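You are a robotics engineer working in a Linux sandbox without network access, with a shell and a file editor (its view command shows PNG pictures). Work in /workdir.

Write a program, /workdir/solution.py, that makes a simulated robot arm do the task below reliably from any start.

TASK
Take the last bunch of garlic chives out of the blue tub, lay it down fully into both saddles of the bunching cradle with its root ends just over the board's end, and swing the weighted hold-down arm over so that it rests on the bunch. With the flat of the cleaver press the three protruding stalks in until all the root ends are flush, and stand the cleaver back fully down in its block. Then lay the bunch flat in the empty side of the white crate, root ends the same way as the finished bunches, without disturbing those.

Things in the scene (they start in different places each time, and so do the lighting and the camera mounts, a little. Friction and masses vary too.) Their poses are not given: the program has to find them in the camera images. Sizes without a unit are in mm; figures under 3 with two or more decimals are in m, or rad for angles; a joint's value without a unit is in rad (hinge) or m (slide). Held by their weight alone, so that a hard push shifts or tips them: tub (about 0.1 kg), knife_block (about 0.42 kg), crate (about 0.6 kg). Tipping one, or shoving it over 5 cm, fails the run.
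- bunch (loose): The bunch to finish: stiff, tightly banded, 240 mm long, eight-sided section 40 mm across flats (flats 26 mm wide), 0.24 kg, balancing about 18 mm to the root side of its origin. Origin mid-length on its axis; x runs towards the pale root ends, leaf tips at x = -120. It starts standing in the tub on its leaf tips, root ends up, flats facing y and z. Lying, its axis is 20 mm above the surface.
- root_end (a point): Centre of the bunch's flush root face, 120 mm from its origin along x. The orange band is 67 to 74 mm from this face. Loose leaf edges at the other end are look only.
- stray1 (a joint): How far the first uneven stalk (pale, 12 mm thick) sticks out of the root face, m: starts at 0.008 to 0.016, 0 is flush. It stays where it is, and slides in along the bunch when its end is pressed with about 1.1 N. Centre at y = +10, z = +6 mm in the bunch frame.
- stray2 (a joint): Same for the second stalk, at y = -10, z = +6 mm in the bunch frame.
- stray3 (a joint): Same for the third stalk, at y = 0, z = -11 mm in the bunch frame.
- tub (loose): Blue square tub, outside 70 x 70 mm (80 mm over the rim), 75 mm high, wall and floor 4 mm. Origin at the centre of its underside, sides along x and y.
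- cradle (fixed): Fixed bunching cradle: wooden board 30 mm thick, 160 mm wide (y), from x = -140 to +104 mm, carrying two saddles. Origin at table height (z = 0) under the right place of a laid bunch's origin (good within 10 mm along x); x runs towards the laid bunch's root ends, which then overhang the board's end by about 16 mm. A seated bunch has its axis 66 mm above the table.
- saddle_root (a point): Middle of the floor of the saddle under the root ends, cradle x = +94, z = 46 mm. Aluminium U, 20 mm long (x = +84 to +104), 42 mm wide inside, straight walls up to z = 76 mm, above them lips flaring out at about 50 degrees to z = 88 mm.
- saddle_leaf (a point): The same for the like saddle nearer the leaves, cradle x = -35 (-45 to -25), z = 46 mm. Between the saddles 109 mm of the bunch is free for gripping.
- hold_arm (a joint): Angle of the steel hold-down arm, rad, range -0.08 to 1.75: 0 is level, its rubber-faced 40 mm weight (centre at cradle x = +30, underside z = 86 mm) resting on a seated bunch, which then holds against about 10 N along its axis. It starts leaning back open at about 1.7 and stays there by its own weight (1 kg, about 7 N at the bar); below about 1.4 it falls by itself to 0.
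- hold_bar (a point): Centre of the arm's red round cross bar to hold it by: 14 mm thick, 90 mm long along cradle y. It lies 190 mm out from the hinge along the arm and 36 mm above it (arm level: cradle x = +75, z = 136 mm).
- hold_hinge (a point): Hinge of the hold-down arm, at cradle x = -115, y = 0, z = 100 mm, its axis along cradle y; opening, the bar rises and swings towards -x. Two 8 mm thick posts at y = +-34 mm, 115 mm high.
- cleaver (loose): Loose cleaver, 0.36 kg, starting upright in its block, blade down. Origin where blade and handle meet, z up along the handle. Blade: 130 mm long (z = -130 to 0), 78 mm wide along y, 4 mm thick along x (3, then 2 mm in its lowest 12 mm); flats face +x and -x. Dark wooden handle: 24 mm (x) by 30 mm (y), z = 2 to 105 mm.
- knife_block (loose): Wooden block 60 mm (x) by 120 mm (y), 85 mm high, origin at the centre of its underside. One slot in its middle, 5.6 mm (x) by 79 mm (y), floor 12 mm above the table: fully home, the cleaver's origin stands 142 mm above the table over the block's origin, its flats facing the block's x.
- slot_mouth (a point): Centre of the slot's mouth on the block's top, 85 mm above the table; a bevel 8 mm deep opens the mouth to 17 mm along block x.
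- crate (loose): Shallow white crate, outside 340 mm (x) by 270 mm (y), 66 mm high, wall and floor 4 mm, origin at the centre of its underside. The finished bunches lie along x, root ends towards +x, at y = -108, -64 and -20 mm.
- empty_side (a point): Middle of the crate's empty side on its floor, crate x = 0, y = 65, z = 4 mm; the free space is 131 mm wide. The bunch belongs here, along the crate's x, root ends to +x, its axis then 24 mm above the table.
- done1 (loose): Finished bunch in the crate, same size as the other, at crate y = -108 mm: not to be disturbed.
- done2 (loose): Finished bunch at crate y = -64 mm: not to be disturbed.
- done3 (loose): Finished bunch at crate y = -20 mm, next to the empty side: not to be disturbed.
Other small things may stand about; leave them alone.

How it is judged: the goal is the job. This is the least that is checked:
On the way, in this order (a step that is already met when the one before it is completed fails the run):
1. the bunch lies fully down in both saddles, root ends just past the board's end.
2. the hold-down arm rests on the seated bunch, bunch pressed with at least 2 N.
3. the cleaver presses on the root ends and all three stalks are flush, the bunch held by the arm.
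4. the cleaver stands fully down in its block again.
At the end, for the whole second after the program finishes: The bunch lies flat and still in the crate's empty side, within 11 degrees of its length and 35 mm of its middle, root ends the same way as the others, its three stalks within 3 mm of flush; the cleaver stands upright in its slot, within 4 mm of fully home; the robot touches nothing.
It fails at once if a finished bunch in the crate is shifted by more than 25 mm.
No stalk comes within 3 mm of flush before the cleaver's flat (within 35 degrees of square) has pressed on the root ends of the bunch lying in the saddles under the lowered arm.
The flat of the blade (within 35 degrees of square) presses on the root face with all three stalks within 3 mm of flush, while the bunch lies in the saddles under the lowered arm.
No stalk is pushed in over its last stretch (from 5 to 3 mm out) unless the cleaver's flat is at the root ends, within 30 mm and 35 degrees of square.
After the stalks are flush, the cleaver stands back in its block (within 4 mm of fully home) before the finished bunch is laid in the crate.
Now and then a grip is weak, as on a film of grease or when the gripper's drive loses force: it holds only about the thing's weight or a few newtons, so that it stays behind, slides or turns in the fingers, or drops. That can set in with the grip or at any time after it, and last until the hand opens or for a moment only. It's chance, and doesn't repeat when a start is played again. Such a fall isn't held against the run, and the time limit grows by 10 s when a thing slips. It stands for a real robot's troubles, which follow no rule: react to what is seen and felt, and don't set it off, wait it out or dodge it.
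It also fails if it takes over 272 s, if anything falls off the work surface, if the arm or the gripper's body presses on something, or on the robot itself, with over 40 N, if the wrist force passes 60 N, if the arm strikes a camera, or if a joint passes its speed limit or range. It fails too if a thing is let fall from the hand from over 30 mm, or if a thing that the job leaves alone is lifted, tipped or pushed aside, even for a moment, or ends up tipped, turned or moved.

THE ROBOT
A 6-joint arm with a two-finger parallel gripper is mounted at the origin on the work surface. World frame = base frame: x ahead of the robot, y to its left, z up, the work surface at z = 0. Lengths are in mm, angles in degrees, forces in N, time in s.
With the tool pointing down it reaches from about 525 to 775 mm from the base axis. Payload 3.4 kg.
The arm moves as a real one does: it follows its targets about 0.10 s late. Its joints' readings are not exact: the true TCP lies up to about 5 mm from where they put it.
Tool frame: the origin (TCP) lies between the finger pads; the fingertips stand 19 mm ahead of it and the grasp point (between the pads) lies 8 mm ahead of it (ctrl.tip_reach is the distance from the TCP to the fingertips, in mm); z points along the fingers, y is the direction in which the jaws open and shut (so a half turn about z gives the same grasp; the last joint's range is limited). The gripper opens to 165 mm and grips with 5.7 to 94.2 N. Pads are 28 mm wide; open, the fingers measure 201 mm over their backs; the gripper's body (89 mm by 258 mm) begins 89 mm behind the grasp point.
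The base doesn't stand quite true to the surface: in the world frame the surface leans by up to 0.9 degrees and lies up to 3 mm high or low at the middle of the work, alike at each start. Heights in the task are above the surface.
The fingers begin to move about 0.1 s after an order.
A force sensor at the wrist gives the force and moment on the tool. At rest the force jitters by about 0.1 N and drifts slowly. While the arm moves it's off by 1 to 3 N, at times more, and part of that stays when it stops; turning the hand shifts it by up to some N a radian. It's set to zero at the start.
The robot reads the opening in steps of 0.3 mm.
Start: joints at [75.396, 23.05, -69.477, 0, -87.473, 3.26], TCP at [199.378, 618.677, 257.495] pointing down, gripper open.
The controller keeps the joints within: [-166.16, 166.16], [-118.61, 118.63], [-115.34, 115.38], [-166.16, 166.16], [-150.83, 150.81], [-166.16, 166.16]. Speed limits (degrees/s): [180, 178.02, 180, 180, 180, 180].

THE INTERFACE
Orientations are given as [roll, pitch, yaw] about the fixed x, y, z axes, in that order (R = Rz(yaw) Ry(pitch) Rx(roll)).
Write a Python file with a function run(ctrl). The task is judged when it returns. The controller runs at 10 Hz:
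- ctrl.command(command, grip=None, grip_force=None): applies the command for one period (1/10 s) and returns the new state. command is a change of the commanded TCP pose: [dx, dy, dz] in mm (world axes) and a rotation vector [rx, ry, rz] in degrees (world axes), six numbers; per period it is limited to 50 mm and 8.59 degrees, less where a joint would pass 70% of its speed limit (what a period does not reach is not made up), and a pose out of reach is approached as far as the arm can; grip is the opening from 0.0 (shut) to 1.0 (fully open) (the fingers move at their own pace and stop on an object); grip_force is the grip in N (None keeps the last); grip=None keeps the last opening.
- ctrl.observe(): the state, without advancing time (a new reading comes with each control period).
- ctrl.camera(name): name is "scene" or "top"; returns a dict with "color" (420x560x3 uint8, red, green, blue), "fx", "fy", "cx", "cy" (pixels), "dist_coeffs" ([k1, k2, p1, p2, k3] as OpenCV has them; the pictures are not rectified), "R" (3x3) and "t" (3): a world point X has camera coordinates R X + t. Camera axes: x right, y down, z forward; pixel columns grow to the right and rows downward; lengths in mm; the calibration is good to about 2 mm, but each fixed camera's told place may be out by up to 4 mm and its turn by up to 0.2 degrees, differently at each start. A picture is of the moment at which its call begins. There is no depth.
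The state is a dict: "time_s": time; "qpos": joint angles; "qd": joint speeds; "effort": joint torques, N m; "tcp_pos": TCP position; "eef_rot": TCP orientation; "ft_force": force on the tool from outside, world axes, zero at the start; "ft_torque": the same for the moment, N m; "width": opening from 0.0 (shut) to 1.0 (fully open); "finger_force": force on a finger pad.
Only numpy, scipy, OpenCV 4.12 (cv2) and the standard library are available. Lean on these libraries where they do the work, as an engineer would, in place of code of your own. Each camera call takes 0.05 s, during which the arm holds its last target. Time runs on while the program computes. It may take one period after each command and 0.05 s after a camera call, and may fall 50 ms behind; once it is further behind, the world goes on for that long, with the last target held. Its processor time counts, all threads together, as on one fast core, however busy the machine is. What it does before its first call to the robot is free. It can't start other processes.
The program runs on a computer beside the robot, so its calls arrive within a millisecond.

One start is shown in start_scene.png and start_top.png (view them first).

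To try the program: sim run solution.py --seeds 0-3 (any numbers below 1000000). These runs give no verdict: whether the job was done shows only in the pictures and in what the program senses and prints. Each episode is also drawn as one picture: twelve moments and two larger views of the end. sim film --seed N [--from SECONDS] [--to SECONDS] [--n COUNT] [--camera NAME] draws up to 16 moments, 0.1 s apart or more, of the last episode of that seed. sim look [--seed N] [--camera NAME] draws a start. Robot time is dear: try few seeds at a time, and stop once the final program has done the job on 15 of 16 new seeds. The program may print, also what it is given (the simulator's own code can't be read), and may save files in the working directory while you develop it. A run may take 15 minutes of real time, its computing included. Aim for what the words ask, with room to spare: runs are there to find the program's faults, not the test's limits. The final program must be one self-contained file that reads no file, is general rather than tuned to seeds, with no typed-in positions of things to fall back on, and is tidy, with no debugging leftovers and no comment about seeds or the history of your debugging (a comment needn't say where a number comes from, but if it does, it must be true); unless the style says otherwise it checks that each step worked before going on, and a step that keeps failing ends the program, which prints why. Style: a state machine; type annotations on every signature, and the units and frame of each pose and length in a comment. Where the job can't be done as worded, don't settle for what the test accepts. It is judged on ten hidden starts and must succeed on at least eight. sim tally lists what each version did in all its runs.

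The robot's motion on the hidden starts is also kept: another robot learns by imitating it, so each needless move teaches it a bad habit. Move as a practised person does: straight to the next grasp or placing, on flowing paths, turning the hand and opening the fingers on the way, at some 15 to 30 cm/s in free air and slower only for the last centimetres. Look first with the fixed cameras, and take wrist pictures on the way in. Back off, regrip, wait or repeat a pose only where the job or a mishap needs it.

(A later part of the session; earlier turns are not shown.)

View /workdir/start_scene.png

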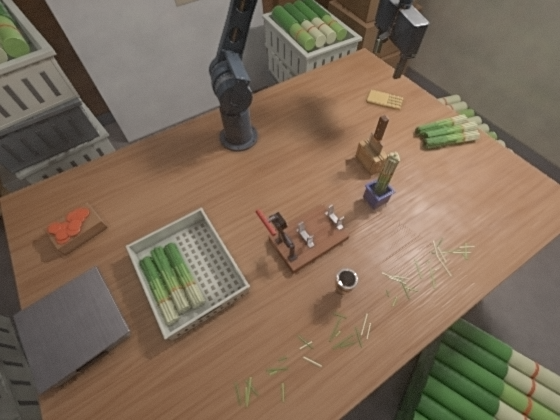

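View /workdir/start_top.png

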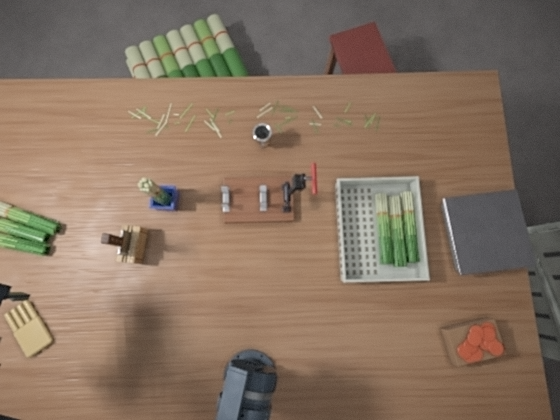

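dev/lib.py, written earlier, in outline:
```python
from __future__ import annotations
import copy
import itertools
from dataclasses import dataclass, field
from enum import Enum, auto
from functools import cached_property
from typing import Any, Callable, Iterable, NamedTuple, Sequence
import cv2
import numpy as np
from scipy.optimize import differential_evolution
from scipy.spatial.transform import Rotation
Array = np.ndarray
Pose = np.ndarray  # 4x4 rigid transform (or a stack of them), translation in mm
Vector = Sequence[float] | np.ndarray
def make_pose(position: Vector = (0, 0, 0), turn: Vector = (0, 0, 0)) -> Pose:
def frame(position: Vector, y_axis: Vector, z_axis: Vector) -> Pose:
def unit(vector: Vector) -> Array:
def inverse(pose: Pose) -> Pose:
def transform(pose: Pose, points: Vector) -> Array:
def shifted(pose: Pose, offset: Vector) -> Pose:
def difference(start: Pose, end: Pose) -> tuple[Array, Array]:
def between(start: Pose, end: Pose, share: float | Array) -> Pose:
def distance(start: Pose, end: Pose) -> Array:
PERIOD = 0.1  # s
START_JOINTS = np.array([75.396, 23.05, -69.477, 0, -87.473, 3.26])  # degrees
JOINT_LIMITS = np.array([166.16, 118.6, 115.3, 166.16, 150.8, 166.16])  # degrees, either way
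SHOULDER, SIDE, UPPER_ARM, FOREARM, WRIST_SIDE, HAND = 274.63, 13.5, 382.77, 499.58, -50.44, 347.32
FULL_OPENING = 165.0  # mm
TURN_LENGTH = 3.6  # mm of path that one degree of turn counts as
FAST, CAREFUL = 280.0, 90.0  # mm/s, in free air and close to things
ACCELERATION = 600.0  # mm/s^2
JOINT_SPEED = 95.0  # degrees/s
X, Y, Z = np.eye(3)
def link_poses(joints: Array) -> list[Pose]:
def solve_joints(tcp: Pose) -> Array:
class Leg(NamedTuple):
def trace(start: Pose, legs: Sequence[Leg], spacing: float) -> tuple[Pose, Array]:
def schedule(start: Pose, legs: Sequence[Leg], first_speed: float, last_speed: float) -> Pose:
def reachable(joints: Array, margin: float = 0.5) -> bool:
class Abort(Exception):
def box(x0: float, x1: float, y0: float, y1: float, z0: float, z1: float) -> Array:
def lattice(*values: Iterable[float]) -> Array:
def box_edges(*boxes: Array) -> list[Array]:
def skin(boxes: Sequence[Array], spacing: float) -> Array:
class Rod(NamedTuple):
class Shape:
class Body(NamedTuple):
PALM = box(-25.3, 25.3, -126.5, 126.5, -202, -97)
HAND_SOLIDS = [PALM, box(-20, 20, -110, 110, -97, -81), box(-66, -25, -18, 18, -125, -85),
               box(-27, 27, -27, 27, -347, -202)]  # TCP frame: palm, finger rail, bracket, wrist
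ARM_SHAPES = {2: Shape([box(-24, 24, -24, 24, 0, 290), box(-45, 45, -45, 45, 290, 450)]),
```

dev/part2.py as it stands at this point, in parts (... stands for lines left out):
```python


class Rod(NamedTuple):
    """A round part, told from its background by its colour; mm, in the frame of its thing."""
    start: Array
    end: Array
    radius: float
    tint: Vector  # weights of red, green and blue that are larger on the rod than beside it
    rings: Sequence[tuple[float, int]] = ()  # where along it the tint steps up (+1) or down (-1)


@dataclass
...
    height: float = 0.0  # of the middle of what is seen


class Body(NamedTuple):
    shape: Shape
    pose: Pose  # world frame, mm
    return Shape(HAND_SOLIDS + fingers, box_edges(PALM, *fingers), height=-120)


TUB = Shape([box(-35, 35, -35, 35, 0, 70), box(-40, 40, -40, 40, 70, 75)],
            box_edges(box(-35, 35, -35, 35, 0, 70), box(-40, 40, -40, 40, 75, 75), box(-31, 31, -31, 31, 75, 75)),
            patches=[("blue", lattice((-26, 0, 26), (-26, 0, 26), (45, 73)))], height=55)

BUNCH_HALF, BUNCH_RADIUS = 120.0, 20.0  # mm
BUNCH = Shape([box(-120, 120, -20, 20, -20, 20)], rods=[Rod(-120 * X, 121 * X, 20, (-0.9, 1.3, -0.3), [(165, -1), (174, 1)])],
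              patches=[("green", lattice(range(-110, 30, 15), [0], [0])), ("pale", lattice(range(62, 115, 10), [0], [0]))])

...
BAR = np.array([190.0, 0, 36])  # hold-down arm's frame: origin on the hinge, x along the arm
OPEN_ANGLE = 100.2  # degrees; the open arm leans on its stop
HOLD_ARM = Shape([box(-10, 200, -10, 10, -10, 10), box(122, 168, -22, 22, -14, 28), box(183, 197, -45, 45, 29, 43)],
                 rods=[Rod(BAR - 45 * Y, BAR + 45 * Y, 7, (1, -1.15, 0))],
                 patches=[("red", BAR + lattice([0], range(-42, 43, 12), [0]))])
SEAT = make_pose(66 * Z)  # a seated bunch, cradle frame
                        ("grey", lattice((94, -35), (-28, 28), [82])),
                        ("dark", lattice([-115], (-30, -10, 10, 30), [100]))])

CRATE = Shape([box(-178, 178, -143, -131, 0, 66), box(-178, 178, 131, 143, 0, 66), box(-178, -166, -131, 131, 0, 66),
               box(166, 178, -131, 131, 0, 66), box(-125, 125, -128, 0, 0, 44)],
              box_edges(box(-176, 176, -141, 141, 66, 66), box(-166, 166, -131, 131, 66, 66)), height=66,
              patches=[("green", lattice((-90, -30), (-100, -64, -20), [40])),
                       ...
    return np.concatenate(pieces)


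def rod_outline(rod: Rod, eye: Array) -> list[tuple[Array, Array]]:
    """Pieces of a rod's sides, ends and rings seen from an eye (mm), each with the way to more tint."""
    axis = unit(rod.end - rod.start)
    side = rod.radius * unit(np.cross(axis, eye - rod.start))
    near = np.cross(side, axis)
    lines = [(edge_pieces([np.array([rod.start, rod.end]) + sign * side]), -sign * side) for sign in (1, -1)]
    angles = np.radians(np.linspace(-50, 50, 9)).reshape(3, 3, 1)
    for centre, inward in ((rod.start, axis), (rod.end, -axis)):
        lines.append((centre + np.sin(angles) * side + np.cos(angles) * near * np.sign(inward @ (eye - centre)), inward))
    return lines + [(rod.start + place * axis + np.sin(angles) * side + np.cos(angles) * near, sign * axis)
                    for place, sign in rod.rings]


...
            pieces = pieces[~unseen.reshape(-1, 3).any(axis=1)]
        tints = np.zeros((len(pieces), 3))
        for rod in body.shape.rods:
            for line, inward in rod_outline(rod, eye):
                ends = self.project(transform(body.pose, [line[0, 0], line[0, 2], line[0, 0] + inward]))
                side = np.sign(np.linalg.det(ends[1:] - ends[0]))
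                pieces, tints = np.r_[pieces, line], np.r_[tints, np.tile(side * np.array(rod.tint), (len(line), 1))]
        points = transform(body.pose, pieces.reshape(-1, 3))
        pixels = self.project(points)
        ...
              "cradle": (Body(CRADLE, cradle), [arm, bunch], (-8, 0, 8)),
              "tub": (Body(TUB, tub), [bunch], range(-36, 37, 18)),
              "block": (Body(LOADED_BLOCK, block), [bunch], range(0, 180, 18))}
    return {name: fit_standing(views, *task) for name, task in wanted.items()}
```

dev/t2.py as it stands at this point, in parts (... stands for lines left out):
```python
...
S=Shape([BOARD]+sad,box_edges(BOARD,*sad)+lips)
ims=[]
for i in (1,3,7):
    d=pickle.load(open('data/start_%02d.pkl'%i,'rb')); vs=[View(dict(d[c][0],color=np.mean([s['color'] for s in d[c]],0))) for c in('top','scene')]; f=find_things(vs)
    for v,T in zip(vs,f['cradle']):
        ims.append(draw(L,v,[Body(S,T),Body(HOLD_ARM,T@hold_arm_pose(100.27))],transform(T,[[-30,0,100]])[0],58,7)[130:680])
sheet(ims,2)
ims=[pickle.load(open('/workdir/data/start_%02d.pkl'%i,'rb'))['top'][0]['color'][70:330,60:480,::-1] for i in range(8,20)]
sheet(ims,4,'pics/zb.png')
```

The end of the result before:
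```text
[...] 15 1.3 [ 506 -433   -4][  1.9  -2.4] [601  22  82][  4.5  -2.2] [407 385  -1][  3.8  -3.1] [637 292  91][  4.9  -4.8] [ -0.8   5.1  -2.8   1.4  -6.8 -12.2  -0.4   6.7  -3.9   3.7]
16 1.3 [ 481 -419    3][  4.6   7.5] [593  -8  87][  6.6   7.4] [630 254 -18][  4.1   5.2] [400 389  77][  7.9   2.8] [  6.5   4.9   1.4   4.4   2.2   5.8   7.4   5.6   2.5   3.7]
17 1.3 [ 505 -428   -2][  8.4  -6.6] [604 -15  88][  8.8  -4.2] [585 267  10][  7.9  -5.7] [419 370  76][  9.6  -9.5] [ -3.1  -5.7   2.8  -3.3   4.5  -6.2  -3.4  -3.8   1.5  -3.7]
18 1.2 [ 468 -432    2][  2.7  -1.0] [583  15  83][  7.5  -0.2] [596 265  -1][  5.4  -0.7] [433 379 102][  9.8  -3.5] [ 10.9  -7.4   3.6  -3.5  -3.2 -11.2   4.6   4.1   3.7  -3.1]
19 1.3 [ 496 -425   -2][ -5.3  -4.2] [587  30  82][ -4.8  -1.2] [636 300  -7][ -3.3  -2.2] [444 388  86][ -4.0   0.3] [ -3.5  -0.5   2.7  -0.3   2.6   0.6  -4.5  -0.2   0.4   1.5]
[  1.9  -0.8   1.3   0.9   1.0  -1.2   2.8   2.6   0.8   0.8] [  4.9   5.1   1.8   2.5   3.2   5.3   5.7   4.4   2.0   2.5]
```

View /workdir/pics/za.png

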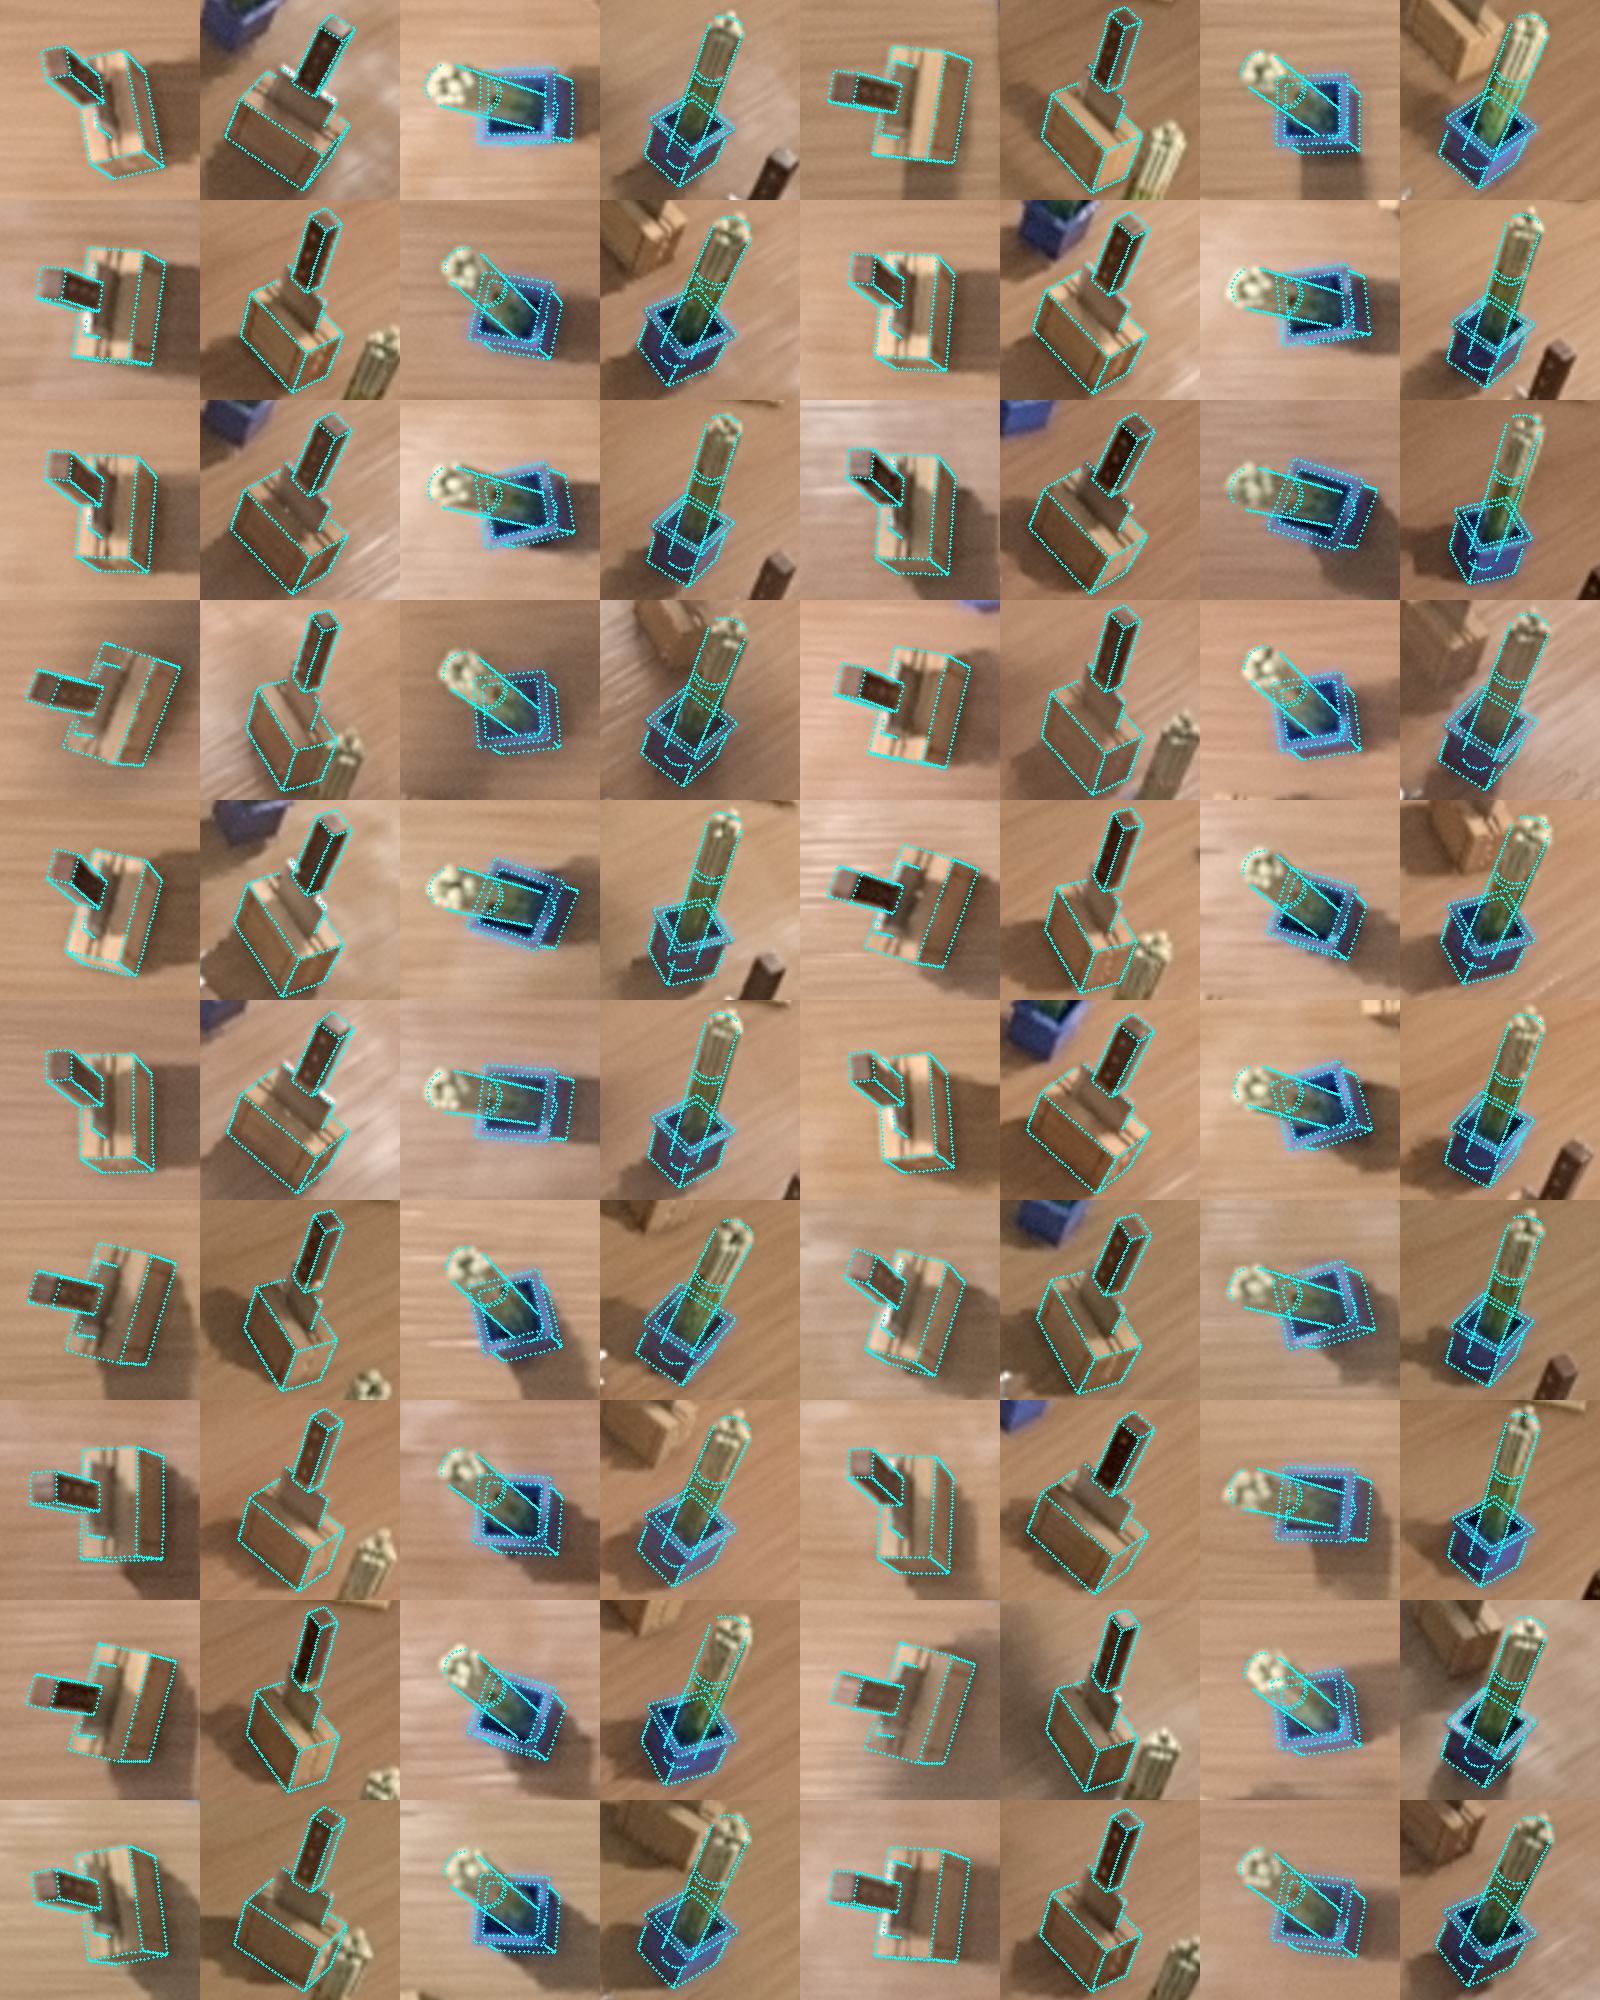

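```bash
cd /workdir; python3 - <<'E'
s=open('dev/part2.py').read()
s=s.replace('''    """A round part, told from its background by its colour; mm, in the frame of its thing."""''','''    """A round part; mm, in the frame of its thing. A tint is a weighting of red, green and blue."""''')
s=s.replace('''    tint: Vector  # weights of red, green and blue that are larger on the rod than beside it
    rings: Sequence[tuple[float, int]] = ()  # where along it the tint steps up (+1) or down (-1)
''','''    tints: tuple[Vector, Vector, Vector]  # larger on the rod than beyond its sides, start and end
    rings: Sequence[tuple[float, Vector]] = ()  # distance from the start, and the tint that steps up there
''')
s=s.replace("rods=[Rod(-120 * X, 121 * X, 20, (-0.9, 1.3, -0.3), [(165, -1), (174, 1)])]","\n              rods=[Rod(-120 * X, 122 * X, 20, (ANY, GREENER, PALER), [(165, -GREENER), (174, GREENER)])]").replace("20)], \n","20)],\n")
s=s.replace("BUNCH_HALF, BUNCH_RADIUS = 120.0, 20.0  # mm\n","")
s=s.replace("class Body(NamedTuple):",'''ANY, REDDER, GREENER, PALER = np.array([[0, 0, 0], [1, -1.15, 0], [-1.3, 1.5, 0], [0, 0.6, 0.5]])  # tints


class Body(NamedTuple):''')
s=s.replace("7, (1, -1.15, 0))","7, (REDDER,) * 3)")
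s=s.replace("for line, inward in rod_outline(rod, eye):","for line, inward, tint in rod_outline(rod, eye):").replace("side * np.array(rod.tint)","side * tint")
s=s.replace("list[tuple[Array, Array]]:\n    \"\"\"Pieces of a rod's sides, ends and rings seen from an eye (mm), each with the way to more tint.","list[tuple[Array, Array, Array]]:\n    \"\"\"A rod's sides, ends and rings seen from an eye (mm): pieces, the way to more tint, and the tint.")
s=s.replace("+ sign * side]), -sign * side) for","+ sign * side]), -sign * side, rod.tints[0]) for")
s=s.replace("for centre, inward in ((rod.start, axis), (rod.end, -axis)):","for centre, inward, tint in ((rod.start, axis, rod.tints[1]), (rod.end, -axis, rod.tints[2])):").replace("(eye - centre)), inward))","(eye - centre)), inward, tint))")
s=s.replace("near, sign * axis)\n                    for place, sign in rod.rings]","near, axis, tint)\n                    for place, tint in rod.rings]")
s=s.replace("TUB = Shape([box(-35, 35, -35, 35, 0, 70), box(-40, 40, -40, 40, 70, 75)],",'''def walls(x: float, y: float, thickness: float, z0: float, z1: float) -> list[Array]:
    """Four walls around an opening of +-x by +-y, mm."""
    wide, deep = x + thickness, y + thickness
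    return [box(-wide, wide, -deep, -y, z0, z1), box(-wide, wide, y, deep, z0, z1),
            box(-wide, -x, -y, y, z0, z1), box(x, wide, -y, y, z0, z1)]


TUB = Shape(walls(31, 31, 4, 0, 70) + walls(31, 31, 9, 70, 75),''')
s=s.replace('''Shape([box(-178, 178, -143, -131, 0, 66), box(-178, 178, 131, 143, 0, 66), box(-178, -166, -131, 131, 0, 66),
               box(166, 178, -131, 131, 0, 66), box(-125, 125, -128, 0, 0, 44)],''','''Shape(walls(166, 131, 10, 0, 66) + [box(-125, 125, -128, 0, 0, 44)],''')
s=s.replace('''    return {name: fit_standing(views, *task) for name, task in wanted.items()}
''','''    found = {name: fit_standing(views, *task) for name, task in wanted.items() if name != "block"}
    tub = between(*found["tub"], 0.5)
    for view, own in zip(views, found["tub"]):
        view.shift = view.project(transform(own, [TUB.height * Z])[0]) - view.project(transform(tub, [TUB.height * Z])[0])
    upper = Shape(BUNCH.solids, rods=[Rod(-40 * X, 123 * X, 20, (ANY, ANY, PALER))])
    in_tub = inverse(tub) @ fit_edges(views, Body(upper, tub @ STANDING), [0, 8, 8, 0, 0, 0], [Body(TUB, tub)])[0]
    found["bunch"] = [own @ in_tub for own in found["tub"]]
    found["block"] = fit_standing(views, *wanted["block"])
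    return found
''')
open('dev/part2.py','w').write(s)
E
cat > dev/part3.py <<'E'


# ---------------------------------------------------------------- moving

class Slip(Exception):
    """The thing in the hand is not, or no longer, held as intended."""


class Robot:
    """The arm and gripper: smooth moves, guarded moves and grips."""

    def __init__(self, ctrl: Any) -> None:
        self.ctrl = ctrl
        self.state = ctrl.observe()
        self.goal = link_poses(START_JOINTS)[-1]  # commanded TCP, world frame, mm
        self.speed = 0.0  # mm/s at the end of the last move
        self.order, self.squeeze = FULL_OPENING, 30.0  # ordered opening (mm) and grip force (N)
        self.held_width: float | None = None  # mm, while something should be in the hand
        self.rest_force = np.zeros(3)  # reading taken for no contact, world axes, N

    @property
    def tcp(self) -> Pose:
        """Measured TCP, world frame, mm."""
        return link_poses(self.state["qpos"])[-1]

    @property
    def opening(self) -> float:
        """Measured opening, mm."""
        return self.state["width"] * FULL_OPENING

    @property
    def force(self) -> Array:
        """Force on the tool since the last tare, world axes, N."""
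        return self.state["ft_force"] - self.rest_force

    def tare(self) -> None:
        self.rest_force = self.state["ft_force"].copy()

    def step(self, goal: Pose) -> None:
        """Spend one period moving to a world TCP pose."""
        move, turn = difference(self.goal, goal)
        self.state = self.ctrl.command(np.r_[move, turn], grip=self.order / FULL_OPENING, grip_force=self.squeeze)
        self.goal = goal
        if self.held_width is not None and self.opening < self.held_width - 6:
            raise Slip("the fingers have closed")

    def give(self, axes: Array, threshold: float = 2.5) -> Array:
        """Move (world frame, mm) that eases what exceeds the threshold (N) along the world axes (rows)."""
        push = axes @ self.force
        return np.clip(0.04 * (push - np.clip(push, -threshold, threshold)), -1.5, 1.5) @ axes

    def glide(self, legs: Sequence[Leg], end_speed: float = 0.0, soft: Callable[[], Array] | None = None) -> None:
        """Follow the legs, ending at a speed in mm/s; `soft` gives the world axes along which to yield."""
        eased = np.zeros(3)
        for goal in schedule(self.goal, legs, self.speed, end_speed):
            if soft:
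                eased = eased + self.give(soft(), 4.0)
            self.step(shifted(goal, eased))
        self.speed = end_speed

    def feel(self, direction: Array, free: float, most: float, stop_force: float, soft: Array) -> float | None:
        """Creep along a world direction, yielding along the `soft` axes, until pushed back with stop_force (N).

        The first `free` mm go faster. Returns the way made in mm, or None if `most` mm bring no such force.
        """
        start, self.speed = self.goal, 0.0
        for _ in range(int(most) + 25):
            way, push = (self.goal - start)[:3, 3] @ direction, -self.force @ direction
            eased = self.give(soft)
            if push > stop_force and np.linalg.norm(eased) < 0.15:
                return float((self.tcp - start)[:3, 3] @ direction)
            if way > most:
                return None
            stride = np.clip(0.4 * (free - way), 1.0, 3.0) if push < stop_force else -0.03 * (push - stop_force)
            self.step(shifted(self.goal, stride * direction + eased))
        return None

    def close(self, width: float, squeeze: float) -> None:
        """Grip a thing `width` mm wide with a force in N, letting the hand centre itself on it."""
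        self.order, self.squeeze, self.speed = 0.0, squeeze, 0.0
        self.tare()
        for count in range(15):
            before = self.opening
            self.step(shifted(self.goal, self.give(self.goal[:3, 1][None])))
            if count > 1 and before - self.opening < 0.7 and abs(self.force @ self.goal[:3, 1]) < 6:
                break
        debug("close", self.opening, self.state["finger_force"], self.force)
        if abs(self.opening - width) > 3.5:
            raise Slip(f"gripped {self.opening:.0f} mm instead of {width:.0f} mm")
        self.held_width = width

    def release(self, opening: float) -> None:
        """Open towards an opening in mm and wait until the fingers are free."""
        free = min(self.opening + 8, opening - 1)
        self.order, self.held_width, self.speed = opening, None, 0.0
        for _ in range(10):
            self.step(self.goal)
            if self.opening > free:
                break


def arc(start: Pose, end: Pose, rises: Vector, count: int) -> Pose:
    """World TCP poses on a curve that rises off its start and comes down to its end by `rises` (mm)."""
    share = np.linspace(0, 1, count)[:, None]
    eased = share * share * (3 - 2 * share)
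    first, last = solve_joints(np.array([start, end]))
    poses = link_poses(first + eased * (last - first))[-1]
    poses[:, :3, 3] = start[:3, 3] + eased * (end - start)[:3, 3]
    poses[:, :3, 3] += 3 * share * (1 - share) * ((1 - share) * rises[0] + share * rises[1]) * UP
    return poses


ARM_POINTS = {index: skin(shape.solids, 50) for index, shape in ARM_SHAPES.items()}
HAND_POINTS = np.r_[skin(HAND_SOLIDS[:1] + HAND_SOLIDS[2:], 27), lattice((-20, 20), range(-110, 111, 22), [-81])]
RISES = sorted(lattice(*[(0, 60, 130, 220, 330, 460)] * 2), key=np.linalg.norm)


def room(poses: Pose, extra: Array, obstacles: Sequence[Body]) -> float:
    """Least distance (mm) of the robot and extra TCP-frame points from obstacles at world TCP poses; -1 if out of reach."""
    joints = solve_joints(poses)
    if not (np.abs(joints) < JOINT_LIMITS - 2).all():
        return -1.0
    links = link_poses(joints)
    points = [transform(links[index], local) for index, local in ARM_POINTS.items()]
    return clearance(np.concatenate(points + [transform(poses, np.r_[HAND_POINTS, extra])], axis=1), obstacles)


def swept_points(opening: float, load: Body | None = None) -> Array:
    """TCP-frame points (mm) on the fingers and on a load whose pose is given in the TCP frame."""
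    points = skin(hand_shape(opening).solids[-2:], 26)
    return np.r_[points, transform(load.pose, skin(load.shape.solids, 20))] if load else points


def route(start: Pose, end: Pose, extra: Array, obstacles: Sequence[Body], speed: float = FAST) -> list[Leg] | None:
    """Legs of the lowest arc between world TCP poses that keeps the robot and extra points clear."""
    margin = min(22.0, 0.8 * room(np.array([start, end]), extra, obstacles))
    if margin <= 0:
        return None
    for rises in RISES:
        poses = arc(start, end, rises, 21)
        if room(poses[2::4], extra, obstacles) >= margin and room(poses, extra, obstacles) >= margin:
            if reachable(solve_joints(poses)):
                return [Leg(pose, speed) for pose in poses[2::2]]
    return None


class Eyes:
    """The two fixed cameras, kept in line with the robot by sighting the gripper."""

    NAMES = ("top", "scene")

    def __init__(self, robot: Robot) -> None:
        self.robot = robot
        self.first = [View(robot.ctrl.camera(name)) for name in self.NAMES]
        self.fixes: list[list[tuple[Array, Array, float]]] = [[], []]  # world point (mm), shift (pixels), weight

    def shift(self, index: int, point: Array) -> Array:
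        """Pixels by which things near a world point (mm) appear off their projection in a camera."""
        if not self.fixes[index]:
            return np.zeros(2)
        points, shifts, weights = map(np.array, zip(*self.fixes[index]))
        return np.average(shifts, 0, weights / (1 + (np.linalg.norm(points - point, axis=1) / 200) ** 4))

    def look(self, obstacles: Sequence[Body]) -> tuple[list[View], Pose, list[Body]]:
        """Fresh views lined up on the gripper, with the world TCP pose and robot bodies that they show."""
        shots, moments = [], []
        for name in self.NAMES:
            moments.append(self.robot.ctrl.observe())
            shots.append(self.robot.ctrl.camera(name))
        views = []
        for index, (shot, state) in enumerate(zip(shots, moments)):
            *arm, hand = robot_bodies(state["qpos"], self.robot.opening)
            middle = transform(hand.pose, [hand.shape.height * Z])[0]
            view = View(shot, self.shift(index, middle))
            line = view.outline(hand, [*arm, *obstacles])
            pixels = view.project(transform(hand.pose, line.points))
            offset, strength = climb(lambda trials, soft: view.contrast(pixels + trials[:, None], line.tints, soft), [4, 4], 9)
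            view.shift = view.shift + offset
            debug("fix", self.NAMES[index], middle, view.shift, strength, len(line.tints))
            if strength > 1:
                self.fixes[index].append((middle, view.shift, len(line.tints) * strength))
            views.append(view)
        return views, hand.pose, [*arm, hand]

    def corrected(self, sightings: Sequence[Pose], height: float) -> Pose:
        """World pose of a thing from its pose in each of the first views; it is seen `height` mm up."""
        poses = []
        for index, (view, pose) in enumerate(zip(self.first, sightings)):
            point = pose[:3, 3] + height * UP
            poses.append(shifted(pose, -view.level_move(point, self.shift(index, point))))
        debug("  corrected", poses[0][:2, 3], poses[1][:2, 3] - poses[0][:2, 3])
        return between(*poses, 0.5)


# ---------------------------------------------------------------- the job

class State(Enum):
    SURVEY = auto()
    FETCH_BUNCH = auto()
    SEAT_BUNCH = auto()
    LOWER_ARM = auto()
    DRAW_CLEAVER = auto()
    PRESS_STALKS = auto()
    SHEATHE_CLEAVER = auto()
    RAISE_ARM = auto()
    UNSEAT_BUNCH = auto()
    PACK_BUNCH = auto()
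    DONE = auto()


SLIDE = 26.0  # mm that the bunch slides in the saddles, since its tips lie under the hinge
TOOL_DOWN = make_pose(turn=180 * X)
NO_AXES = np.zeros((0, 3))


def grip_at(point: Vector, tilt: float, spin: float) -> Pose:
    """TCP in a thing's frame (mm) with the grasp point on a point, tilted about y from pointing down and spun, degrees."""
    return make_pose(point, tilt * Y) @ TOOL_DOWN @ make_pose(-8 * Z, spin * Z)


def backed(pose: Pose, way: float) -> Pose:
    """A TCP pose drawn back along the fingers by `way` mm."""
    return pose @ make_pose(-way * Z)


class Job:
    """The state machine; each state's method does its step, checks it and names the next state."""

    def __init__(self, ctrl: Any) -> None:
        self.robot = Robot(ctrl)
        self.eyes = Eyes(self.robot)
        self.sightings: dict[str, list[Pose]] = {}
        self.poses: dict[str, Pose] = {}  # world frame, mm
        self.arm_angle = OPEN_ANGLE  # degrees
        self.grip = np.eye(4)  # TCP in the frame of the thing in the hand, mm
        self.exit: list[Leg] = []  # takes the hand clear of what it last did

    def obstacles(self, *but: str) -> list[Body]:
        shapes = {"tub": TUB, "cradle": CRADLE, "block": BLOCK, "crate": CRATE, "bunch": BUNCH, "cleaver": CLEAVER}
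        bodies = [Body(shape, self.poses[name]) for name, shape in shapes.items() if name not in but]
        return bodies + [Body(HOLD_ARM, self.poses["cradle"] @ hold_arm_pose(self.arm_angle))] * ("arm" not in but)

    def update(self, name: str, height: float) -> Pose:
        self.poses[name] = self.eyes.corrected(self.sightings[name], height)
        return self.poses[name]

    def way_to(self, end: Pose, opening: float, held: str = "") -> list[Leg] | None:
        start = self.exit[-1].goal if self.exit else self.robot.goal
        load = Body({"bunch": BUNCH, "cleaver": CLEAVER}[held], inverse(self.grip)) if held else None
        legs = route(start, end, swept_points(opening, load), self.obstacles(held))
        return legs and self.exit + legs

    def travel(self, end: Pose, opening: float, held: str = "", end_speed: float = 50.0) -> None:
        legs = self.way_to(end, opening, held)
        if not legs:
            raise Abort("no clear way")
        self.exit = []
        if not held:
            self.robot.order = opening
        self.robot.glide(legs, end_speed)

    def nearest(self, poses: Sequence[Pose]) -> list[int]:
        joints = solve_joints(np.array(poses))
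        cost = np.linalg.norm(joints - solve_joints(self.robot.goal[None]), axis=1)
        return [index for index in np.argsort(cost) if (np.abs(joints[index]) < JOINT_LIMITS - 4).all()]

    def survey(self) -> State:
        self.sightings = find_things(self.eyes.first)
        self.poses = {name: between(*poses, 0.5) for name, poses in self.sightings.items()}
        self.poses["cleaver"] = self.poses["block"] @ CLEAVER_HOME
        return State.FETCH_BUNCH

    def fetch_bunch(self) -> State:
        robot, cradle = self.robot, self.poses["cradle"]
        options = []
        for roll, tilt, spin in lattice(range(0, 360, 90), (20, 30, 40), (0, 180)):
            turn, grip = make_pose(turn=roll * X), grip_at(12 * X, tilt, spin)
            pick, place = self.poses["bunch"] @ turn @ grip, cradle @ SEAT @ grip
            stops = np.array([backed(pick, 70), pick, shifted(pick, 100 * UP), cradle @ make_pose([SLIDE, 0, 66]) @ grip, place])
            space = min(room(stops, NO_AXES, self.obstacles("bunch")), clearance(transform(grip, HAND_POINTS) + 500 * Z, [Body(Shape([box(-120, 136, -20, 20, -20, 20)]), make_pose(500 * Z))]) + 10)
            if space > 12:
                travel = np.linalg.norm(np.diff(solve_joints(np.r_[robot.goal[None], stops]), axis=0), axis=1).sum()
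                options.append((travel + 8 * max(0, 35 - space), turn, grip))
                debug("option", roll, tilt, spin, space, travel)
        for _, turn, grip in sorted(options, key=lambda option: option[0]):
            pick = self.poses["bunch"] @ turn @ grip
            carry = route(shifted(pick, 100 * UP), cradle @ make_pose([SLIDE, 0, 125]) @ grip,
                          swept_points(40, Body(BUNCH, inverse(grip))), self.obstacles("bunch"))
            if carry and self.way_to(backed(pick, 70), 80):
                break
        else:
            raise Abort("no way to take the bunch")
        self.travel(backed(pick, 70), 80)
        self.eyes.look(self.obstacles())
        self.update("tub", 55)
        pick = self.update("bunch", 0) @ turn @ grip
        self.grip = grip
        robot.glide([Leg(pick, 150)])
        robot.close(40, 45)
        robot.glide([Leg(shifted(robot.goal, 70 * UP), 200)], 120)
        self.eyes.look(self.obstacles("bunch"))
        self.exit = [Leg(shifted(robot.goal, 30 * UP), 200, 10)]
        return State.SEAT_BUNCH

    def seat_bunch(self) -> State:
        robot = self.robot
        self.travel(self.poses["cradle"] @ make_pose([SLIDE, 0, 125]) @ self.grip, 40, "bunch", 40)
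        self.eyes.look(self.obstacles("bunch"))
        cradle = self.update("cradle", 70)
        robot.glide([Leg(cradle @ make_pose([SLIDE, 0, 98]) @ self.grip, CAREFUL)], 30)
        robot.tare()
        way = robot.feel(-UP, 30, 38, 4, cradle[:3, 1][None])
        debug("seat", way, (inverse(cradle) @ robot.tcp @ inverse(self.grip))[:3, 3])
        if way is None or way < 27:
            raise Abort("not seated")
        slid = shifted(robot.goal, -SLIDE * cradle[:3, 0] + ((robot.tcp - robot.goal)[:3, 3] @ UP + 0.6) * UP)
        robot.glide([Leg(slid, 60)], soft=lambda: cradle[:3, 1:3].T)
        robot.step(robot.goal)
        self.poses["bunch"] = robot.tcp @ inverse(self.grip)
        debug("slid", (inverse(cradle) @ self.poses["bunch"])[:3, 3], robot.force)
        robot.release(70)
        self.poses["bunch"] = cradle @ SEAT
        self.exit = [Leg(backed(robot.goal, 70), FAST, 25)]
        return State.LOWER_ARM

    def bar_grip(self, angle: float, spin: float) -> Pose:
        return self.poses["cradle"] @ grip_at(transform(hold_arm_pose(angle), [BAR])[0] - 4 * Z, 0, spin)

    def swing(self, angle: float) -> None:
        robot = self.robot
        spins = (0, 180)
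        spin = spins[self.nearest([self.bar_grip(self.arm_angle, spin) for spin in spins])[0]]
        self.travel(backed(self.bar_grip(self.arm_angle, spin), 45), 120)
        self.eyes.look(self.obstacles())
        cradle = self.update("cradle", 70)
        robot.glide([Leg(self.bar_grip(self.arm_angle, spin), 150)])
        robot.close(90, 35)
        offset = (robot.goal - self.bar_grip(self.arm_angle, spin))[:3, 3]
        debug("bar offset", offset @ cradle[:3, :3])
        hinge = (cradle @ hold_arm_pose(0))[:3, 3]
        legs = [Leg(shifted(self.bar_grip(a, spin), offset), 200) for a in np.linspace(self.arm_angle, angle, 16)[1:]]
        robot.glide(legs, 20 if angle < 45 else 0,
                    lambda: np.array([unit(transform(robot.goal, [4 * Z])[0] - hinge), cradle[:3, 1]]))
        debug("swung", (robot.goal - legs[-1].goal)[:3, 3] @ cradle[:3, :3], robot.force @ cradle[:3, :3])

    def lower_arm(self) -> State:
        robot = self.robot
        self.swing(2.0)
        tangent = self.poses["cradle"][:3, :3] @ unit([BAR[2], 0, -BAR[0]])
        way = robot.feel(tangent, 4, 14, -1.0, np.array([np.cross(tangent, self.poses["cradle"][:3, 1])]))
        debug("lowered", way, robot.force)
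        if way is None:
            raise Abort("arm")
        robot.release(115)
        self.arm_angle = 0.0
        self.exit = [Leg(backed(robot.goal, 50), FAST, 20)]
        return State.DRAW_CLEAVER

    def draw_cleaver(self) -> State:
        robot = self.robot
        grips = [grip_at(40 * Z, 0, spin) for spin in (90, -90)]
        self.grip = grips[self.nearest([self.poses["cleaver"] @ grip for grip in grips])[0]]
        self.travel(backed(self.poses["cleaver"] @ self.grip, 100), 60)
        self.eyes.look(self.obstacles())
        self.poses["cleaver"] = self.update("block", 110) @ CLEAVER_HOME
        robot.glide([Leg(self.poses["cleaver"] @ self.grip, 200)])
        robot.close(24, 80)
        robot.step(robot.goal)
        self.poses["cleaver"] = robot.tcp @ inverse(self.grip)
        robot.glide([Leg(shifted(robot.goal, 70 * UP), 160)], 100)
        self.eyes.look(self.obstacles("cleaver"))
        self.exit = [Leg(shifted(robot.goal, 25 * UP), 200, 10)]
        return State.PRESS_STALKS

    def press_stalks(self) -> State:
        robot, cradle = self.robot, self.poses["cradle"]
        spins = [make_pose(turn=spin * Z) for spin in (0, 180)]
        spin = spins[self.nearest([cradle @ make_pose([150, 0, 160]) @ spin @ self.grip for spin in spins])[0]]

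        def blade_at(gap: float, rise: float) -> Pose:
            return self.poses["bunch"] @ make_pose([122 + gap, 0, 96 + rise]) @ spin @ self.grip

        self.travel(blade_at(32, 50), 24, "cleaver", 40)
        self.eyes.look(self.obstacles("cleaver"))
        robot.glide([Leg(blade_at(30, 0), 120, 20), Leg(blade_at(21, 0), 40)], 25)
        robot.tare()
        way = robot.feel(-cradle[:3, 0], 17, 27, 6.5, NO_AXES)
        debug("pressed", way, robot.force @ cradle[:3, :3])
        robot.step(robot.goal)
        robot.step(robot.goal)
        debug("pressed", robot.force @ cradle[:3, :3])
        self.exit = [Leg(blade_at(22, 0), 120, 15), Leg(blade_at(26, 50), 200, 20)]
        return State.SHEATHE_CLEAVER

    def sheathe_cleaver(self) -> State:
        robot = self.robot
        home = self.poses["cleaver"] @ self.grip
        self.travel(shifted(home, 98 * UP), 24, "cleaver", 40)
        self.eyes.look(self.obstacles("cleaver"))
        robot.glide([Leg(shifted(home, 78 * UP), 60)], 25)
        robot.tare()
        way = robot.feel(-UP, 20, 18, 5, home[:3, 1][None])
        debug("entry", way, robot.force)
        if way is not None:
            raise Abort("slot missed")
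        robot.speed = 20
        robot.glide([Leg(shifted(robot.goal, ((home - robot.goal)[:3, 3] @ UP + 4) * UP), 100)], 15, lambda: home[:3, :2].T)
        way = robot.feel(-UP, 0, 10, 3, NO_AXES)
        debug("home", way, robot.force)
        robot.release(60)
        self.exit = [Leg(backed(robot.goal, 100), FAST, 20)]
        return State.RAISE_ARM

    def raise_arm(self) -> State:
        robot = self.robot
        self.swing(OPEN_ANGLE - 2)
        robot.release(115)
        self.arm_angle = OPEN_ANGLE
        self.exit = [Leg(backed(robot.goal, 45), FAST, 20)]
        return State.UNSEAT_BUNCH

    def unseat_bunch(self) -> State:
        robot, cradle = self.robot, self.poses["cradle"]
        grips = [grip_at(18 * X, 0, spin) for spin in (0, 180)]
        self.grip = next(grips[index] for index in self.nearest([self.poses["bunch"] @ grip for grip in grips])
                         if self.nearest([self.poses["crate"] @ EMPTY_SIDE @ grips[index]]))
        self.travel(backed(self.poses["bunch"] @ self.grip, 60), 70)
        self.eyes.look(self.obstacles())
        robot.glide([Leg(self.poses["bunch"] @ self.grip, 150)])
        robot.close(40, 45)
        out = shifted(robot.goal, SLIDE * cradle[:3, 0] + 1.5 * UP)
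        robot.glide([Leg(out, 80, 4), Leg(shifted(out, 50 * UP), 150)], 120, lambda: cradle[:3, 1][None])
        self.eyes.look(self.obstacles("bunch"))
        self.exit = []
        return State.PACK_BUNCH

    def pack_bunch(self) -> State:
        robot = self.robot
        self.travel(self.poses["crate"] @ make_pose(80 * Z) @ EMPTY_SIDE @ self.grip, 40, "bunch", 60)
        self.eyes.look(self.obstacles("bunch"))
        place = self.update("crate", 66) @ EMPTY_SIDE @ self.grip
        robot.glide([Leg(shifted(place, 7 * UP), 150)], 25)
        robot.tare()
        way = robot.feel(-UP, 4, 14, 3, NO_AXES)
        debug("packed", way)
        robot.release(62)
        robot.glide([Leg(backed(robot.goal, 120))])
        self.poses["bunch"] = place @ inverse(self.grip)
        self.eyes.look(self.obstacles())
        return State.DONE


def debug(*items: Any) -> None:
    pass


def run(ctrl: Any) -> None:
    job, state = Job(ctrl), State.SURVEY
    try:
        while state is not State.DONE:
            debug("==", state.name)
            state = getattr(job, state.name.lower())()
    except (Abort, Slip) as reason:
        print(f"Stopped in {state.name}: {reason}")
E
cat > dev/wrap.py <<'E'

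# ---- dev wrapper
import pickle as _pk, os as _os, traceback as _tb, time as _time
np.set_printoptions(precision=1,suppress=True,linewidth=200)
_run=run; _LOG=[]; _T=[0.0]
def debug(*a):
    t=' '.join(('%.1f'%x if isinstance(x,float) else str(x)) for x in a); _LOG.append(('msg',_T[0],t))
    if not t.startswith(('fix','option','  ')): print('%5.1f'%_T[0],t)
class _C:
    def __init__(s,c): s.c=c; s.tip_reach=c.tip_reach
    def observe(s): return s.c.observe()
    def command(s,cmd,grip=None,grip_force=None):
        r=s.c.command(cmd,grip=grip,grip_force=grip_force); _T[0]=r['time_s']; _LOG.append(('cmd',np.array(cmd),grip,r)); return r
    def camera(s,n):
        st=s.c.observe(); r=s.c.camera(n); _LOG.append(('cam',n,st,r)); return r
def run(ctrl):
    try: _run(_C(ctrl))
    except Exception: print(_tb.format_exc())
    finally:
        key='%d'%(abs(_LOG[0][3]['t'][0])*1000)
        _pk.dump(_LOG,open('/workdir/data/run_%s_%d.pkl'%(key,_time.time()%1e6),'wb')); print('log',key)
E
cat > dev/go.sh <<'E'
#!/bin/bash
cd /workdir; cat dev/core.py dev/part2.py dev/part3.py > dev/lib.py; cat dev/lib.py dev/wrap.py > dev/try.py; sim run dev/try.py --seeds $1
E
chmod +x dev/go.sh
cat > dev/fake.py <<'E'
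# kinematic stand-in for the controller: checks planning on stored start pictures
import sys,pickle,time; sys.path.insert(0,'dev')
import lib as L; from lib import *
np.set_printoptions(precision=1,suppress=True,linewidth=200)
class Fake:
    def __init__(s,d): s.d=d; s.T=link_poses(START_JOINTS)[-1]; s.t=0; s.w=1; s.Q=[]
    def observe(s): return dict(qpos=solve_joints(s.T[None])[0],width=s.w,ft_force=np.zeros(3),finger_force=0,time_s=s.t)
    def camera(s,n): return s.d[n][0]
    def command(s,c,grip=None,grip_force=None):
        assert np.linalg.norm(c[:3])<50 and np.linalg.norm(c[3:])<8.59,c
        p=s.T[:3,3]+c[:3]; s.T=make_pose(turn=c[3:])@s.T; s.T[:3,3]=p; s.t+=.1; s.w=grip; o=s.observe(); s.Q.append(o['qpos']); return o
def close(s,w,f): s.speed=0
def feel(s,d,free,most,f,soft):
    s.speed=0
    for _ in range(int(free)): s.step(shifted(s.goal,d))
    return None if free>most else free+2
Robot.close=close; Robot.feel=feel; Eyes.look=lambda s,o:None
for i in range(int(sys.argv[1]),int(sys.argv[2])):
    c=Fake(pickle.load(open('data/start_%02d.pkl'%i,'rb'))); out=[]
    def dbg(*a):
        if a[0]=='==': out.append('%s@%.0f'%(a[1][:5],c.t))
        if a[0]=='option': out.append('(%d,%d,%d:%d,%d)'%a[1:])
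    L.debug=dbg; t=time.time(); L.run(c); Q=np.array(c.Q)
    print(i,*out,'cpu %.1f'%(time.time()-t),'T %.1f'%c.t, len(Q) and (np.abs(Q).max(0),np.abs(np.diff(Q,axis=0)).max().round(1)))
E
cat dev/core.py dev/part2.py dev/part3.py > dev/lib.py; python3 dev/fake.py 0 20
```

```text
0 SURVE@0 FETCH@0 (90,20,0:14,322) (90,20,180:14,271) (90,30,0:27,308) (90,30,180:27,268) (90,40,0:12,289) (90,40,180:12,263) (270,30,0:43,410) (270,30,180:30,333) (270,40,0:12,386) (270,40,180:12,300) SEAT_@5 LOWER@11 DRAW_@16 PRESS@21 SHEAT@25 RAISE@30 UNSEA@35 PACK_@38 cpu 1.8 T 43.8 (array([ 75.1,  32.7, 111.7,  68. , 108.6, 128.8]), np.float64(6.6))
1 SURVE@0 FETCH@0 (90,30,0:23,294) (90,30,180:23,254) (90,40,0:35,280) (90,40,180:18,250) (270,30,0:18,412) (270,30,180:18,365) (270,40,0:19,378) (270,40,180:18,326) SEAT_@4 LOWER@11 DRAW_@16 PRESS@20 SHEAT@25 RAISE@32 UNSEA@37 PACK_@41 cpu 1.8 T 45.9 (array([ 75. ,  31.2,  95.4,  53.5,  98.5, 125.4]), np.float64(6.0))
2 SURVE@0 FETCH@0 (90,30,0:47,296) (90,30,180:30,261) (90,40,0:35,277) (90,40,180:18,254) SEAT_@4 LOWER@11 DRAW_@16 PRESS@20 SHEAT@24 RAISE@29 UNSEA@35 PACK_@38 cpu 1.8 T 44.0 (array([ 75. ,  35.3,  96.7,  55.8, 109.2, 158. ]), np.float64(5.5))
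3 SURVE@0 FETCH@0 (270,20,0:56,418) (270,20,180:45,317) (270,30,0:47,395) (270,30,180:30,297) (270,40,0:33,377) (270,40,180:18,282) SEAT_@3 LOWER@11 DRAW_@16 PRESS@20 SHEAT@24 RAISE@29 UNSEA@34 PACK_@37 cpu 2.0 T 43.2 (array([ 75.4,  69.8, 100.3,  44.9, 129.5, 155.9]), np.float64(5.7))
4 SURVE@0 FETCH@0 (90,20,0:15,312) (90,20,180:15,257) (90,30,0:18,301) (90,30,180:18,255) (270,20,0:56,405) (270,20,180:45,318) (270,30,0:21,385) (270,30,180:21,297) SEAT_@3 LOWER@11 DRAW_@16 PRESS@20 SHEAT@24 RAISE@29 UNSEA@34 PACK_@38 cpu 2.0 T 43.7 (array([ 75.6,  69.7,  90.3,  46.3, 128.3, 150.3]), np.float64(5.7))
5 SURVE@0 FETCH@0 (180,40,0:16,306) (180,40,180:18,236) (270,40,0:18,436) (270,40,180:18,308) SEAT_@4 LOWER@11 DRAW_@16 PRESS@20 SHEAT@24 RAISE@29 UNSEA@34 PACK_@37 cpu 1.8 T 43.0 (array([ 75.1,  49.4,  91.4,  35.3, 125.8, 141.1]), np.float64(5.6))
6 SURVE@0 FETCH@0 (90,30,0:41,293) (90,30,180:30,251) (90,40,0:35,281) (90,40,180:18,246) SEAT_@4 LOWER@11 DRAW_@16 PRESS@20 SHEAT@24 RAISE@30 UNSEA@35 PACK_@38 cpu 1.7 T 44.2 (array([ 75.1,  34.1,  94.6,  50.5, 109. , 163.2]), np.float64(5.7))
7 SURVE@0 FETCH@0 (90,20,0:26,300) (90,20,180:26,255) (90,30,0:47,290) (90,30,180:30,249) (90,40,0:34,279) (90,40,180:18,243) SEAT_@5 LOWER@11 DRAW_@17 PRESS@21 SHEAT@25 RAISE@30 UNSEA@35 PACK_@39 cpu 1.8 T 44.5 (array([ 75.3,  38.5,  93.4,  57.4, 110.6, 145.2]), np.float64(5.8))
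Stopped in FETCH_BUNCH: no way to take the bunch
8 SURVE@0 FETCH@0 cpu 1.3 T 0.0 0
9 SURVE@0 FETCH@0 (90,20,0:45,323) (90,20,180:45,278) (90,30,0:47,306) (90,30,180:30,273) (90,40,0:35,283) (90,40,180:18,266) SEAT_@5 LOWER@11 DRAW_@17 PRESS@21 SHEAT@25 RAISE@30 UNSEA@35 PACK_@39 cpu 1.8 T 44.5 (array([ 75.1,  28.1, 107.1,  82.4, 103.2, 142.4]), np.float64(6.6))
10 SURVE@0 FETCH@0 (180,40,0:12,325) (180,40,180:12,252) (270,30,0:36,429) (270,30,180:30,328) (270,40,0:12,403) (270,40,180:12,290) SEAT_@3 LOWER@11 DRAW_@16 PRESS@20 SHEAT@24 RAISE@29 UNSEA@34 PACK_@38 cpu 1.8 T 43.7 (array([ 75.4,  74.2,  89.7,  32.1, 136.3, 149.5]), np.float64(5.8))
11 SURVE@0 FETCH@0 (270,20,0:56,388) (270,20,180:45,298) (270,30,0:47,369) (270,30,180:30,287) (270,40,0:23,353) (270,40,180:18,281) SEAT_@3 LOWER@11 DRAW_@16 PRESS@20 SHEAT@24 RAISE@29 UNSEA@34 PACK_@38 cpu 1.9 T 43.4 (array([ 75.4,  59.1,  98.8,  48.5, 120.2, 140. ]), np.float64(6.0))
12 SURVE@0 FETCH@0 (90,20,0:33,303) (90,20,180:45,262) (90,30,0:47,294) (90,30,180:30,254) (90,40,0:35,282) (90,40,180:18,246) (270,20,0:28,371) (270,20,180:28,324) (270,30,0:31,350) (270,30,180:30,315) (270,40,0:32,332) (270,40,180:18,311) SEAT_@5 LOWER@12 DRAW_@17 PRESS@21 SHEAT@25 RAISE@30 UNSEA@35 PACK_@39 cpu 1.8 T 44.6 (array([ 75.1,  52.1,  96.1,  63.9, 118.1, 151.4]), np.float64(5.7))
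13 SURVE@0 FETCH@0 (270,20,0:56,396) (270,20,180:45,316) (270,30,0:43,376) (270,30,180:30,299) SEAT_@3 LOWER@11 DRAW_@16 PRESS@20 SHEAT@24 RAISE@28 UNSEA@33 PACK_@37 cpu 1.8 T 42.7 (array([ 75.4,  68.3,  90.3,  49.4, 124.6, 139. ]), np.float64(6.0))
14 SURVE@0 FETCH@0 (90,30,0:38,290) (90,30,180:30,253) (90,40,0:35,276) (90,40,180:18,249) SEAT_@4 LOWER@11 DRAW_@16 PRESS@20 SHEAT@26 RAISE@32 UNSEA@38 PACK_@41 cpu 1.8 T 46.7 (array([ 75.1,  31.9,  94.1,  53.8,  98.5, 137.2]), np.float64(6.0))
15 SURVE@0 FETCH@0 (180,40,0:12,325) (180,40,180:12,250) (270,30,0:41,417) (270,30,180:30,320) (270,40,0:12,396) (270,40,180:12,287) SEAT_@3 LOWER@11 DRAW_@16 PRESS@20 SHEAT@24 RAISE@29 UNSEA@34 PACK_@37 cpu 1.9 T 43.1 (array([ 75.4,  71.1,  91.8,  31.4, 134.2, 152.6]), np.float64(5.8))
16 SURVE@0 FETCH@0 (90,20,0:12,322) (90,20,180:12,278) (90,30,0:43,305) (90,30,180:30,272) (90,40,0:35,282) (90,40,180:18,265) SEAT_@4 LOWER@11 DRAW_@16 PRESS@20 SHEAT@24 RAISE@30 UNSEA@35 PACK_@39 cpu 1.8 T 44.4 (array([ 75.1,  35.6, 100.1,  58.2, 108.5, 162. ]), np.float64(6.0))
17 SURVE@0 FETCH@0 (90,30,0:47,291) (90,30,180:30,248) (90,40,0:35,280) (90,40,180:18,244) SEAT_@4 LOWER@11 DRAW_@16 PRESS@20 SHEAT@24 RAISE@30 UNSEA@35 PACK_@39 cpu 1.9 T 44.4 (array([ 75.1,  36. ,  92.9,  49.7, 109.5, 164.2]), np.float64(5.3))
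18 SURVE@0 FETCH@0 (90,30,0:27,296) (90,30,180:27,257) (90,40,0:35,281) (90,40,180:18,251) (270,30,0:22,399) (270,30,180:22,366) (270,40,0:22,369) (270,40,180:18,327) SEAT_@4 LOWER@11 DRAW_@16 PRESS@20 SHEAT@24 RAISE@30 UNSEA@35 PACK_@39 cpu 1.9 T 44.4 (array([ 75.1,  37.9,  94.7,  53.5, 108.2, 155.9]), np.float64(5.6))
19 SURVE@0 FETCH@0 (90,30,0:41,293) (90,30,180:30,258) (90,40,0:35,274) (90,40,180:18,252) SEAT_@4 LOWER@11 DRAW_@16 PRESS@20 SHEAT@24 RAISE@29 UNSEA@35 PACK_@38 cpu 1.9 T 44.0 (array([ 75. ,  38.7,  95. ,  55.4, 108.6, 154.1]), np.float64(5.7))
```

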